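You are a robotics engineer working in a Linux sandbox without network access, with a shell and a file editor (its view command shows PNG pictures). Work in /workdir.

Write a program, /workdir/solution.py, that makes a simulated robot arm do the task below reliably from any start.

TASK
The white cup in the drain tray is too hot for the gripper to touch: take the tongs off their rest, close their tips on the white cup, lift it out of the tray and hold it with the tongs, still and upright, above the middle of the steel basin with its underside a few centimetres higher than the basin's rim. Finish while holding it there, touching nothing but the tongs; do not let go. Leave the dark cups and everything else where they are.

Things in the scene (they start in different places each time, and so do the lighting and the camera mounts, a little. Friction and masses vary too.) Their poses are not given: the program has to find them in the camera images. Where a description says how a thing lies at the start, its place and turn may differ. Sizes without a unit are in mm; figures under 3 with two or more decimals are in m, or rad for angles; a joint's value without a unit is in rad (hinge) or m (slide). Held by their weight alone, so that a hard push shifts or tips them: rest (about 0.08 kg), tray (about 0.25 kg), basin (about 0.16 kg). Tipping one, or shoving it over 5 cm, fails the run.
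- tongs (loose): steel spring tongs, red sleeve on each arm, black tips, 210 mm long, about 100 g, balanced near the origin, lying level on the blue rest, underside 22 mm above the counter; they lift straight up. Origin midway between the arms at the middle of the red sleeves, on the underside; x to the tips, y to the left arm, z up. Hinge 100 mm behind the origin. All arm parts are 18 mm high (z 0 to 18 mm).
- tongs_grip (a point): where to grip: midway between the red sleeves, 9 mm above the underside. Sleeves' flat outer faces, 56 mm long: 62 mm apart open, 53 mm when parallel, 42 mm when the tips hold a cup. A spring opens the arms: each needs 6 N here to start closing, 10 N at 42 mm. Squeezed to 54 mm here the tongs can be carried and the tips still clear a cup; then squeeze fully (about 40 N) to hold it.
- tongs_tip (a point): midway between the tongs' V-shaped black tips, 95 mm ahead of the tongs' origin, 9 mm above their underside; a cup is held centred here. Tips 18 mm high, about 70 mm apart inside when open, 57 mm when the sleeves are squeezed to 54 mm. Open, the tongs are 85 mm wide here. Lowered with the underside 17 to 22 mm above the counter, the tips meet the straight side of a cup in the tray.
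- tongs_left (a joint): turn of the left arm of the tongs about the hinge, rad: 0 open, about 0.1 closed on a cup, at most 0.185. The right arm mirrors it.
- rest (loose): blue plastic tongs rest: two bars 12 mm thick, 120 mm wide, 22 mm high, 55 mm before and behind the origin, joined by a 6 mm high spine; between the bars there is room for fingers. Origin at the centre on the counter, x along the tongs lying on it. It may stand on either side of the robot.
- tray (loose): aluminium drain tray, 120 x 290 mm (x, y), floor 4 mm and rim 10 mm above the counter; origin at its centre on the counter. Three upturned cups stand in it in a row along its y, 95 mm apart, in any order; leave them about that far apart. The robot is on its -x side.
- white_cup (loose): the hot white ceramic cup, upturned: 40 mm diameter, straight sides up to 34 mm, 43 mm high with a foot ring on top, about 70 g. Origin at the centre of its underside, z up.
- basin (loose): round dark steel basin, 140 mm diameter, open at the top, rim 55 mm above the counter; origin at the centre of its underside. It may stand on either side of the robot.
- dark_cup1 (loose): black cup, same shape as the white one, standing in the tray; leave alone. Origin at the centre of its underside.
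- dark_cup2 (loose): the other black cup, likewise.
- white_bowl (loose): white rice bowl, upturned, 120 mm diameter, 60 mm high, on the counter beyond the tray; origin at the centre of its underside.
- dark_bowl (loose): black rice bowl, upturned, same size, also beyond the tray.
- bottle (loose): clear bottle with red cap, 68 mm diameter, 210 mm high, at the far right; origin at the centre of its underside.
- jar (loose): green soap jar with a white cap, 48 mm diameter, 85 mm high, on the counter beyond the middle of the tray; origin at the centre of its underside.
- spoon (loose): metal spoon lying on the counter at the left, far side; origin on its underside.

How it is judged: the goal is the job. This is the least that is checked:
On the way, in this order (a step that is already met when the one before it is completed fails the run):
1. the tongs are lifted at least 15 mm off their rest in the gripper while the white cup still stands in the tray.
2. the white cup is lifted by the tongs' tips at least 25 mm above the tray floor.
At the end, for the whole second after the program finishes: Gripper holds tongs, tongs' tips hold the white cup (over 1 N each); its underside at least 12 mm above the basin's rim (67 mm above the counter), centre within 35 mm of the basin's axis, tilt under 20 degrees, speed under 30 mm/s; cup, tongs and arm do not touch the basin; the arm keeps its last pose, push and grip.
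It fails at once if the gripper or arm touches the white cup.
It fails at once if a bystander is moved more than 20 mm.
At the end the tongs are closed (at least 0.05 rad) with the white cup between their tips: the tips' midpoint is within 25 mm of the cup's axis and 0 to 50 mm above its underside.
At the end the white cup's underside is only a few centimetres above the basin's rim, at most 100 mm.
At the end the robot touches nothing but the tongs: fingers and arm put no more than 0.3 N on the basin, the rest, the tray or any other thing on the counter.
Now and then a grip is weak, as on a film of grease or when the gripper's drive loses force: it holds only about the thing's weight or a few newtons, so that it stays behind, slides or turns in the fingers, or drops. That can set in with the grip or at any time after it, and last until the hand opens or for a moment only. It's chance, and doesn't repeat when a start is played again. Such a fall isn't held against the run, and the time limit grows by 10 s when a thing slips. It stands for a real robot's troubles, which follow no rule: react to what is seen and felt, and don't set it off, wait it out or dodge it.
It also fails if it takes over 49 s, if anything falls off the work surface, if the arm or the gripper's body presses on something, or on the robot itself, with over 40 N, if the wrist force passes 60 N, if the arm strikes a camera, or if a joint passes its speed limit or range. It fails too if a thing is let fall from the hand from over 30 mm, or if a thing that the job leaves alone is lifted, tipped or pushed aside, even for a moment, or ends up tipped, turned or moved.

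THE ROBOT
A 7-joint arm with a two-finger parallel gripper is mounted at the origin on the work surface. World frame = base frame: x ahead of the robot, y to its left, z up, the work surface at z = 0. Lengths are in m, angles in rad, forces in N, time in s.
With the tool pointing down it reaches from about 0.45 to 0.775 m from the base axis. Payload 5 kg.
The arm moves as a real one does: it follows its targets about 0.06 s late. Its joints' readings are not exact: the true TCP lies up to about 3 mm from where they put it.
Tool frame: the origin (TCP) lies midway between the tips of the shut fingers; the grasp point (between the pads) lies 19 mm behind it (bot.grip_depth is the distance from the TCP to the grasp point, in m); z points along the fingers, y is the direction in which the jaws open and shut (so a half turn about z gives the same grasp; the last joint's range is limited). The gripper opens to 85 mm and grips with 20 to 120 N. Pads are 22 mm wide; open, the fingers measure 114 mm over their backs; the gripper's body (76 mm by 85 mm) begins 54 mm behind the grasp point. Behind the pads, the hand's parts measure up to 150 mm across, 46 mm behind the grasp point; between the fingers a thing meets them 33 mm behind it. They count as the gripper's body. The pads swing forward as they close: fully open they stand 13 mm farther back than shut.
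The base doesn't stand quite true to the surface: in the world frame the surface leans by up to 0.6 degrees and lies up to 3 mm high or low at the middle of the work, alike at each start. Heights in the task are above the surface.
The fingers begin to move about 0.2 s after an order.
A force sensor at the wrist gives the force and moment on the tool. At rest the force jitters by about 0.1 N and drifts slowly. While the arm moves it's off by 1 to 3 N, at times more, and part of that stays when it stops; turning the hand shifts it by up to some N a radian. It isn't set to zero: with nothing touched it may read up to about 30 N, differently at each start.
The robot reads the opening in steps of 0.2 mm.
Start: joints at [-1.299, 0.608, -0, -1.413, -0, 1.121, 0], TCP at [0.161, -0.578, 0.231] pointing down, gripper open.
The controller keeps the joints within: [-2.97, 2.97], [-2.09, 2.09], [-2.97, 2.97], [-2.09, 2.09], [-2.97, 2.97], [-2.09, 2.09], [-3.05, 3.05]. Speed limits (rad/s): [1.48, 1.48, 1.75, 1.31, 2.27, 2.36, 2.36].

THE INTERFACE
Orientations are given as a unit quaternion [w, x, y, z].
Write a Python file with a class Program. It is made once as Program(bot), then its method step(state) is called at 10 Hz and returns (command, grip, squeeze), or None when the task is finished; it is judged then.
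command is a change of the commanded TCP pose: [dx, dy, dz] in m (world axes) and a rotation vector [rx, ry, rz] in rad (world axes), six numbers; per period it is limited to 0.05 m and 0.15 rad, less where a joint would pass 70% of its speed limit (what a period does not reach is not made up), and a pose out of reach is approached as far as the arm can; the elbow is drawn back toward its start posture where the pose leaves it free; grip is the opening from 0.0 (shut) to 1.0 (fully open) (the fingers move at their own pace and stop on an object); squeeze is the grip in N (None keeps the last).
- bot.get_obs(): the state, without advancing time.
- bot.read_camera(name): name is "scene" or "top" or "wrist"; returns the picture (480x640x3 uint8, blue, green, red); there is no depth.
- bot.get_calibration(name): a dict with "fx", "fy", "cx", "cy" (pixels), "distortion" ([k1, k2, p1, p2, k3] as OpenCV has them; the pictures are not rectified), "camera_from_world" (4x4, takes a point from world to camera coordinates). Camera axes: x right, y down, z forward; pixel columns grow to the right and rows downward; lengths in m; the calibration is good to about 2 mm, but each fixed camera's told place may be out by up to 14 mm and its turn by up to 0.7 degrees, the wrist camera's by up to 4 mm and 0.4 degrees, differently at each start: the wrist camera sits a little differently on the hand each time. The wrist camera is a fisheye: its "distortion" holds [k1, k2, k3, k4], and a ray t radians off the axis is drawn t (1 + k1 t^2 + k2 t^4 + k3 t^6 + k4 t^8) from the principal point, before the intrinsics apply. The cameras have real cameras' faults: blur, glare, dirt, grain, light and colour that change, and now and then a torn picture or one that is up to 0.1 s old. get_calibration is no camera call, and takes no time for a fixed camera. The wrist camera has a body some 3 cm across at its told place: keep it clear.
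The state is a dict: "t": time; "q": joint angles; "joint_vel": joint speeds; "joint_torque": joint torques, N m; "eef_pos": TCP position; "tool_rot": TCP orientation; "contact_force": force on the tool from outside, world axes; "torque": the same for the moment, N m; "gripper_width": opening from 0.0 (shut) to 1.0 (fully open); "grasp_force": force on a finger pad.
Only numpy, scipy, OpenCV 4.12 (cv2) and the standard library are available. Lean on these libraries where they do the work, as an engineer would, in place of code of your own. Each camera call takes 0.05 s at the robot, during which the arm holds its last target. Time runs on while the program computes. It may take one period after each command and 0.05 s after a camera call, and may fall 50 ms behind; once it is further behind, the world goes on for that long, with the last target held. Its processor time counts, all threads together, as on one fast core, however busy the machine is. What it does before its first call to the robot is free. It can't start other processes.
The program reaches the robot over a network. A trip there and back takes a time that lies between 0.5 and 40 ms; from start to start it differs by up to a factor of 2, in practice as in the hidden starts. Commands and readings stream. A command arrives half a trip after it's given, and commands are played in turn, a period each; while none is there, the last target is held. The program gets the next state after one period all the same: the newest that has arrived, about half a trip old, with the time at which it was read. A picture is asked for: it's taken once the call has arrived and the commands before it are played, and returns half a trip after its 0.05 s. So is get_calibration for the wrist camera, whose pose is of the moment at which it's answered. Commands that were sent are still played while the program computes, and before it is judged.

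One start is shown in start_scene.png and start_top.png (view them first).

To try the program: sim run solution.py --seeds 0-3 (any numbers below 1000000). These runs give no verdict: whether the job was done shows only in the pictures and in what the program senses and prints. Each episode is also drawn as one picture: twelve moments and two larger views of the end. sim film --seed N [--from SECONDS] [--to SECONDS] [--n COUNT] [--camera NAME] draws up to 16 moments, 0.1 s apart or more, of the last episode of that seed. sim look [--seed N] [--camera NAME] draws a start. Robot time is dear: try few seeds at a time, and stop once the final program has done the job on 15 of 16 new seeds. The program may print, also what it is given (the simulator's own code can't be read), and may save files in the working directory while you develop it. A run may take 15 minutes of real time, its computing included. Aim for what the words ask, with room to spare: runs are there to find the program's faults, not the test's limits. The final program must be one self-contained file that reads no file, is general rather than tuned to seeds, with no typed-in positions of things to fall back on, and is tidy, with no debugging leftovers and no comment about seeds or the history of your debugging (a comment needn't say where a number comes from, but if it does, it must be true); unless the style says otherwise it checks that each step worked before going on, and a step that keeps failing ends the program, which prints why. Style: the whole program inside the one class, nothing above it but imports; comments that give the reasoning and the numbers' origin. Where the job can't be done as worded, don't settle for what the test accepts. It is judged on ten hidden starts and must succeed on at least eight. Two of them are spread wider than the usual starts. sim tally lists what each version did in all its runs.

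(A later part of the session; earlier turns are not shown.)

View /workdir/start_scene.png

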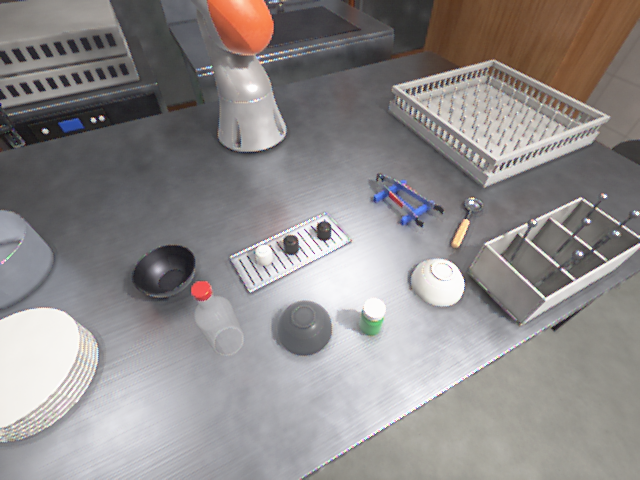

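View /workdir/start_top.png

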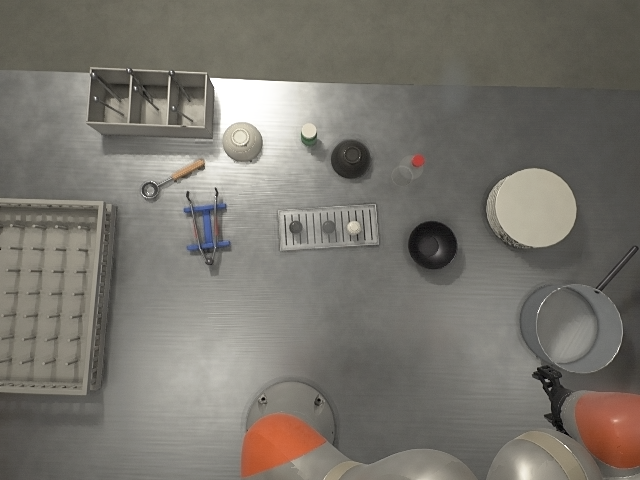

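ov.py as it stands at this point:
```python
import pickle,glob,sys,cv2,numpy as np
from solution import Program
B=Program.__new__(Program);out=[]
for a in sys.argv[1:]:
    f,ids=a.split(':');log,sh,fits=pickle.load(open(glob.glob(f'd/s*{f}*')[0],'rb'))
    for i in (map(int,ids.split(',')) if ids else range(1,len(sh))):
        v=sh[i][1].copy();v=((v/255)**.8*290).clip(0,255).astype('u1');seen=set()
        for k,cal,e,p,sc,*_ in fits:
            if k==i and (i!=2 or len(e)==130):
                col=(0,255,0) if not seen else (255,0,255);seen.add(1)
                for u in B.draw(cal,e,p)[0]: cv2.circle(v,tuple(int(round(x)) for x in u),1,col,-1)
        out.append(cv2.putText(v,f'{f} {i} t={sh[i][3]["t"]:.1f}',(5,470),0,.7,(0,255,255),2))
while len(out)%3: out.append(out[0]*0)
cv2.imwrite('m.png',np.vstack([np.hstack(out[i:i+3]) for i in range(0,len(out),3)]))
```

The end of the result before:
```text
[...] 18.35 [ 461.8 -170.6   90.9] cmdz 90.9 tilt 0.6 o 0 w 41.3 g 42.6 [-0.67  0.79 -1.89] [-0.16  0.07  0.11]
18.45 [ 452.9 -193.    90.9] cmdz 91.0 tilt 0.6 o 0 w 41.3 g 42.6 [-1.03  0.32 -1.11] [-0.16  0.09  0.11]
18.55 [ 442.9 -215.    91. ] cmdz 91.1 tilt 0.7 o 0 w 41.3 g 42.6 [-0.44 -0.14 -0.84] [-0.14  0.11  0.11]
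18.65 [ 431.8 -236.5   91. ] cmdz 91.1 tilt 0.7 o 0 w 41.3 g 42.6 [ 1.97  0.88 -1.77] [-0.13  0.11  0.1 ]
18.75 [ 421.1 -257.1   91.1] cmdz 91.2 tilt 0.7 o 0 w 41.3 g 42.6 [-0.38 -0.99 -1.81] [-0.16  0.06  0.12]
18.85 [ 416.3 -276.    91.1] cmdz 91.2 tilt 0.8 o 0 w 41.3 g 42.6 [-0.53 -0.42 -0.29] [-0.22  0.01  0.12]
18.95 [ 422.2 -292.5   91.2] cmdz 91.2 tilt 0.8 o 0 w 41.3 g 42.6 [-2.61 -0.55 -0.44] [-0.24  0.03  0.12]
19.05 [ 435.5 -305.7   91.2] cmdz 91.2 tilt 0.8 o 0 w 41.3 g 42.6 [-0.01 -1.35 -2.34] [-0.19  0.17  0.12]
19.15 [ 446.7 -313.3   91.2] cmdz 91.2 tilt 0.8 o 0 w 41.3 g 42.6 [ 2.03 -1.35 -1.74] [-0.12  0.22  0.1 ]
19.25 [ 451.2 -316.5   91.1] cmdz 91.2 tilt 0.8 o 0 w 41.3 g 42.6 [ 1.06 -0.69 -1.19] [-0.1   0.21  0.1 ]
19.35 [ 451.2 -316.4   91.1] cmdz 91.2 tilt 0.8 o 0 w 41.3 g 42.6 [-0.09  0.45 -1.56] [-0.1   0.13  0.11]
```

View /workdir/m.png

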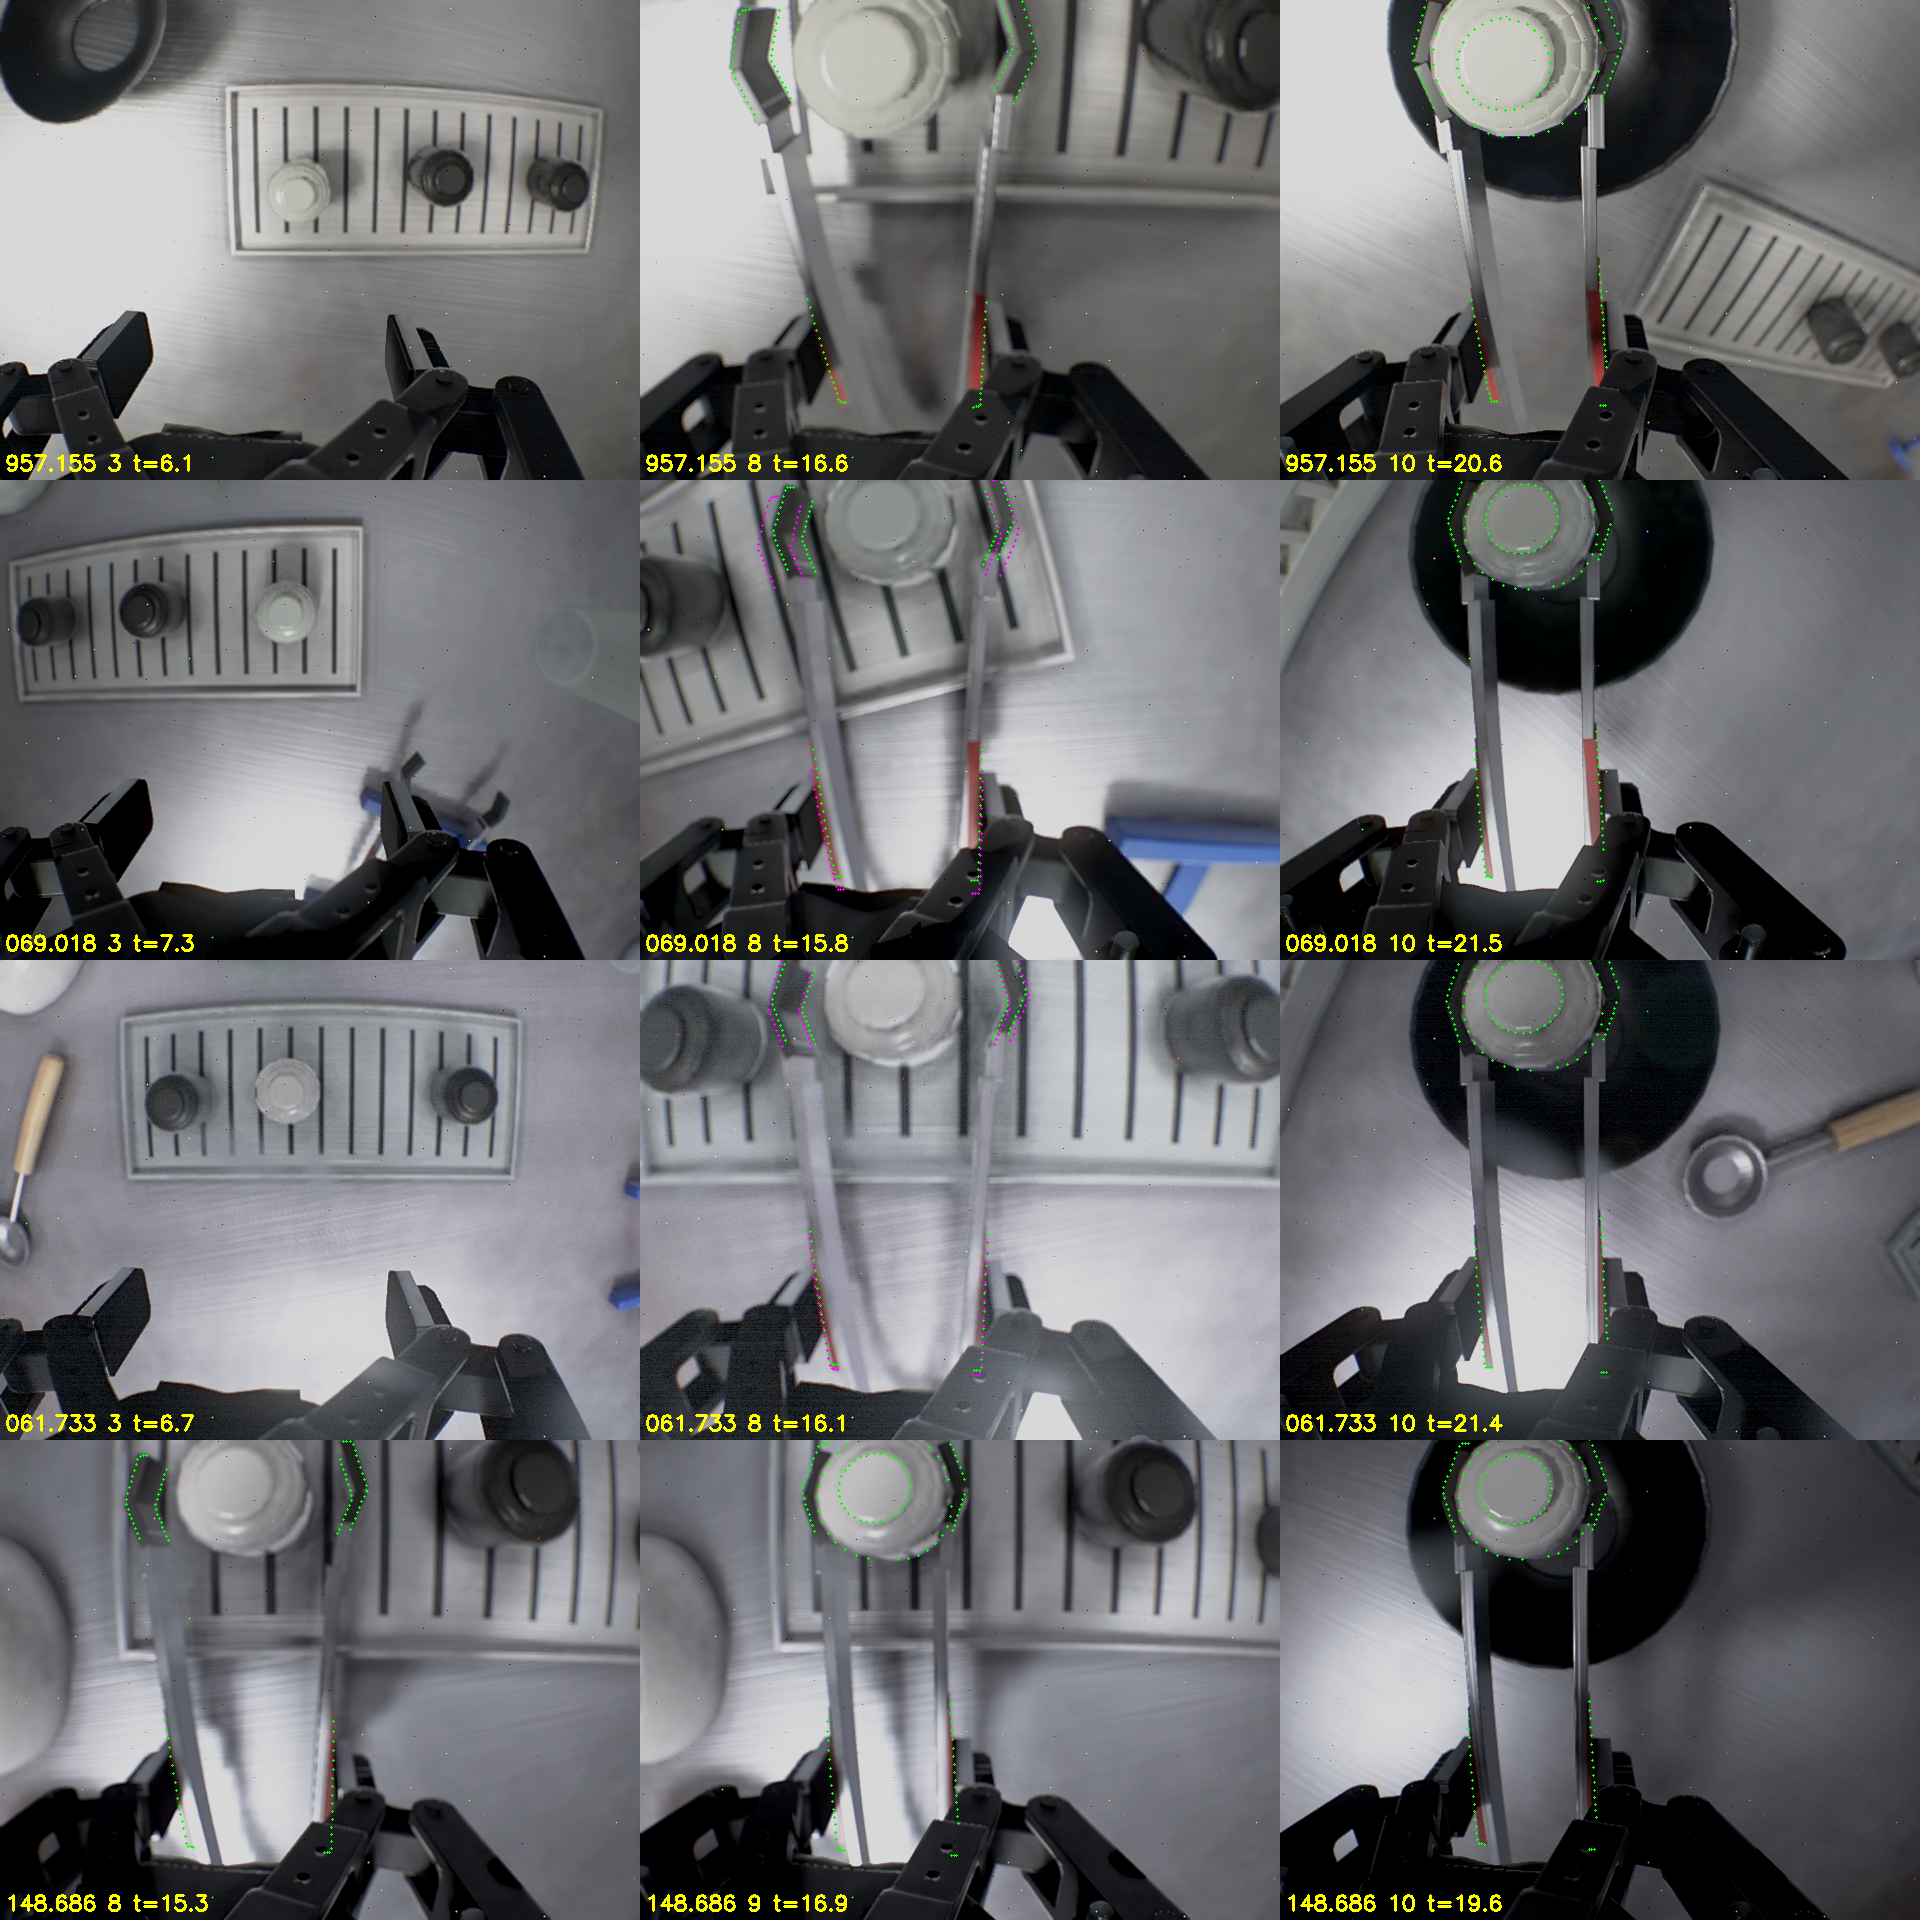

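```bash
cd /workdir; cat > inj.py <<'E'

_D=Program
class Program(_D):
    t0=None;t1=None;done=False
    def swing(s,*a,**k):
        if s.t0 is None and s.has_cup==(MODE in('cup','both','false')) and MODE!='stay': s.t0=s.state['t']+DELAY
        yield from super().swing(*a,**k)
    def feel_grip(s):
        if MODE=='false' and not s.done and s.t0 and s.state['t']>s.t0: s.done=True;raise s.Slip('TEST')
        super().feel_grip()
    def step(s,st):
        r=super().step(st)
        if r is None or s.done or MODE=='false': return r
        if MODE=='stay' and s.t0 is None and s.opening<.07: s.t0=st['t']
        if s.t0 is not None and st['t']>=s.t0:
            if s.opening>.08 : s.done=True;return r
            return r[0],{'cup':.058}.get(MODE,.067)/.085,r[2]
        return r
E
mk(){ (echo "MODE='$1';DELAY=$2"; cat inj.py) > i_$1.py; cat solution.py dev.py i_$1.py > t_$1.py; sim run t_$1.py --seeds $3 > o_$1.txt; }
mk stay 0 11; mk tongs 0.8 12; mk cup 0.8 13; mk false 0.8 14; for m in stay tongs cup false; do grep -v '#2 ' o_$m.txt; done
```

```text
seed 11: ran (16.23 s, 1.15 s of it while the program computed)
  peaks (forces smoothed over 0.04 s; joint_speed as a share of its limit): {'wrist_N': 3.59, 'joint_speed': 0.51}
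  printed:
    layout [([0.489, -0.324, -0.314], 1.01), ([0.489, -0.066, 0.052], 1.07), ([0.417, 0.318], 1.0), ([0.741, -0.375], 0.53)]
       cup [498.   28.7  -1.5] 0.59 4.43
       cup [509.1 -66.   -1.5] 0.59 4.32
       cup [ 509.4 -155.3   -1.5] 0.52 5.88
       cup [ 509.4 -155.3   -1.5] 0.66 5.88
      7.8 #4 n108/13 0.72 [501.6, -326.7, 25.8, -14.7, 0.1, -0.2] w85.0 f0.0
      8.7 #5 n108/13 0.73 [501.7, -326.5, 25.9, -14.8, 0.2, -0.6] w85.0 f0.0
    At 11.6 s the grip on the tongs gave way (67 mm, 0 N); starting again from the tongs.
     14.6 #7 n108/13 0.35 [511.9, -330.3, 4.4, -9.0, 0.1, 0.2] w85.0 f0.0
     14.6 #7 n108/63 0.10 [286.1, -448.9, 10.2, -95.1, -4.3, -0.7] w85.0 f0.0
    Giving up: the wrist camera does not see the tongs lying flat.
    d/s1799219259.881.pkl
seed 11 drawn, picture: /workdir/pics/film_19_11.png
1 run
seed 12: ran (27.71 s, 0.79 s of it while the program computed)
  peaks (forces smoothed over 0.04 s; joint_speed as a share of its limit): {'wrist_N': 9.01, 'joint_speed': 0.59}
  printed:
    layout [([0.561, 0.309, -0.209], 1.02), ([0.48, -0.015, 0.0], 1.07), ([0.501, -0.243], 1.02), ([0.684, -0.333], 0.52)]
       cup [487.8  68.   -1.1] 0.6 4.38
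       cup [486.9 -29.4  -1.1] 0.51 5.76
       cup [ 483.9 -126.7   -1.1] 0.41 4.71
       cup [484.9 -29.4  -1.1] 0.6 5.89
      6.3 #4 n108/13 0.76 [559.1, 296.9, 22.4, -14.5, -0.0, -0.2] w85.0 f0.0
      7.4 #5 n108/13 0.75 [558.4, 296.6, 23.4, -14.7, -0.1, -0.7] w85.0 f0.0
     10.5 #6 n108/5 0.60 [-0.6, -0.1, 13.3, -0.0, -10.4, -0.3] w54.2 f7.1
    At 11.7 s the grip on the tongs gave way (62 mm, 6 N); starting again from the tongs.
     14.9 #8 n108/13 0.66 [366.5, 181.3, 6.9, -11.0, -2.1, -9.2] w85.0 f0.0
     16.0 #9 n108/13 0.65 [366.0, 181.2, 5.9, -11.1, -1.9, -7.3] w85.0 f0.0
     19.3 #10 n108/5 0.65 [-0.6, -0.0, 4.7, 0.1, -8.7, -0.2] w54.2 f7.2
     20.7 #11 n108/5 0.68 [-1.1, -0.0, 4.2, 0.2, -8.8, -0.5] w54.2 f7.2
       cup [483.9 -29.4  -1.1] 0.52 5.57
     22.3 #12 n108/5 0.57 [-1.2, -0.2, 5.0, 0.0, -9.1, -0.5] w54.2 f7.2
     23.9 #13 n140/5 0.41 [-1.2, 0.5, 3.2, -0.1, -9.9, -0.4] w40.7 f42.1
     26.4 #14 n140/5 0.42 [-0.3, 0.6, 1.6, -0.1, -11.3, -0.3] w40.7 f42.1
    Holding the white cup above the basin.
    d/s1799219383.305.pkl
seed 12 drawn, picture: /workdir/pics/film_20_12.png
1 run
seed 13: ran (26.82 s, 0.97 s of it while the program computed)
  peaks (forces smoothed over 0.04 s; joint_speed as a share of its limit): {'wrist_N': 9.79, 'joint_speed': 0.56}
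  printed:
    layout [([0.447, 0.258, -0.105], 1.0), ([0.591, -0.015, 0.0], 0.98), ([0.414, -0.267], 1.09), ([0.732, -0.3], 0.71)]
       cup [ 586.1 -120.4   -1.2] 0.71 4.33
       cup [574.6 -27.4  -1.2] 0.55 4.22
       cup [584.1  51.5  -1.2] 0.46 5.73
       cup [584.1  51.5  -1.2] 0.44 5.65
      6.0 #4 n108/13 0.74 [432.1, 243.9, 23.5, -11.9, -0.1, -0.2] w85.0 f0.0
      6.9 #5 n108/13 0.75 [431.2, 243.7, 24.6, -11.8, -0.2, -0.6] w85.0 f0.0
     10.0 #6 n108/5 0.67 [-1.4, 0.3, 12.4, -0.1, -0.5, -0.1] w54.2 f7.1
     11.6 #7 n108/5 0.63 [-1.3, 0.2, 12.6, -0.1, -0.5, -0.3] w54.2 f7.1
       cup [582.1  50.5  -1.2] 0.57 5.56
     13.2 #8 n108/5 0.55 [-1.5, 0.2, 12.7, -0.1, -0.5, -0.3] w54.2 f7.1
     14.9 #9 n140/5 0.41 [-1.9, -0.3, 12.4, -0.3, -1.3, -0.3] w41.3 f42.6
    At 16.9 s the grip on the cup gave way (51 mm, 9 N); starting again from the tongs.
     18.1 #10 n108/5 0.55 [-0.5, 0.1, 13.0, -0.1, -1.6, -0.5] w58.0 f6.3
       cup [ 402.5 -288.4   -5.2] 0.37 4.47
    Giving up: the cup fell into the basin, where level tongs cannot reach it.
    d/s1799219482.128.pkl
seed 13 drawn, picture: /workdir/pics/film_21_13.png
1 run
seed 14: ran (44.96 s, 1.07 s of it while the program computed)
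  peaks (forces smoothed over 0.04 s; joint_speed as a share of its limit): {'wrist_N': 8.57, 'joint_speed': 0.59}
  printed:
    layout [([0.474, 0.357, 0.209], 1.01), ([0.654, 0.021, -0.105], 1.02), ([0.429, -0.255], 1.04), ([0.735, -0.327], 0.26)]
       cup [666.7 106.2  -2.1] 0.62 5.25
       cup [646.6  33.3  -2.1] 0.6 6.27
       cup [636.7 -82.2  -2.1] 0.52 5.19
       cup [647.6  33.3  -2.1] 0.66 6.27
      6.2 #4 n108/13 0.75 [473.6, 353.3, 24.0, 13.9, 0.3, -0.3] w85.0 f0.0
      7.1 #5 n108/13 0.76 [473.5, 352.7, 24.6, 13.9, 0.5, -0.2] w85.0 f0.0
     10.2 #6 n108/5 0.71 [-1.1, 0.0, 12.7, 0.4, -0.1, -0.0] w54.2 f7.1
     12.2 #7 n108/5 0.48 [-0.9, 0.2, 12.9, 0.1, 0.2, 0.0] w54.2 f7.1
       cup [646.6  33.3  -2.1] 0.56 6.29
     13.8 #8 n108/5 0.63 [-1.4, 0.2, 13.2, 0.2, 0.1, 0.1] w54.2 f7.1
     15.4 #9 n140/5 0.44 [-1.9, 0.2, 12.5, -0.3, -1.5, -0.0] w41.3 f42.6
    At 17.2 s TEST; starting again from the tongs.
     17.9 #10 n140/5 0.39 [-3.8, 0.2, 10.9, -0.5, -3.2, -0.1] w41.3 f42.5
     22.7 #11 n108/5 0.47 [-1.4, 0.1, 12.8, 0.2, -0.5, -0.0] w54.0 f7.1
       cup [650.1  33.3  -6.1] 0.72 6.25
       cup [650.1  33.3  -2.1] 0.72 6.26
     31.7 #14 n108/13 0.76 [475.2, 354.0, 24.7, 14.2, 1.1, -0.8] w85.0 f0.0
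     32.6 #15 n108/13 0.76 [474.9, 353.6, 24.8, 14.0, 1.0, 0.1] w85.0 f0.0
     35.6 #16 n108/5 0.71 [-1.3, -0.0, 12.5, 0.3, -0.5, -0.0] w54.2 f7.1
     37.6 #17 n108/5 0.49 [-0.9, 0.1, 12.6, 0.2, -0.2, 0.0] w54.2 f7.0
       cup [649.1  33.3  -2.1] 0.57 6.29
     39.2 #18 n108/5 0.62 [-1.5, 0.1, 12.9, 0.2, -0.4, 0.0] w54.2 f7.1
     40.9 #19 n140/5 0.44 [-2.1, 0.2, 12.1, -0.3, -2.0, -0.0] w41.2 f42.0
     43.6 #20 n140/5 0.44 [-2.1, -0.0, 11.8, -0.1, -1.8, -0.1] w41.2 f42.0
    Holding the white cup above the basin.
    d/s1799219651.607.pkl
seed 14 drawn, picture: /workdir/pics/film_22_14.png
1 run
```

```bash
cd /workdir; python3 ov.py 259.881:6,7 383.305:7,8,9,14 482.128:10,11 651.607:11
```

View /workdir/m.png

View /workdir/pics/film_21_13.png

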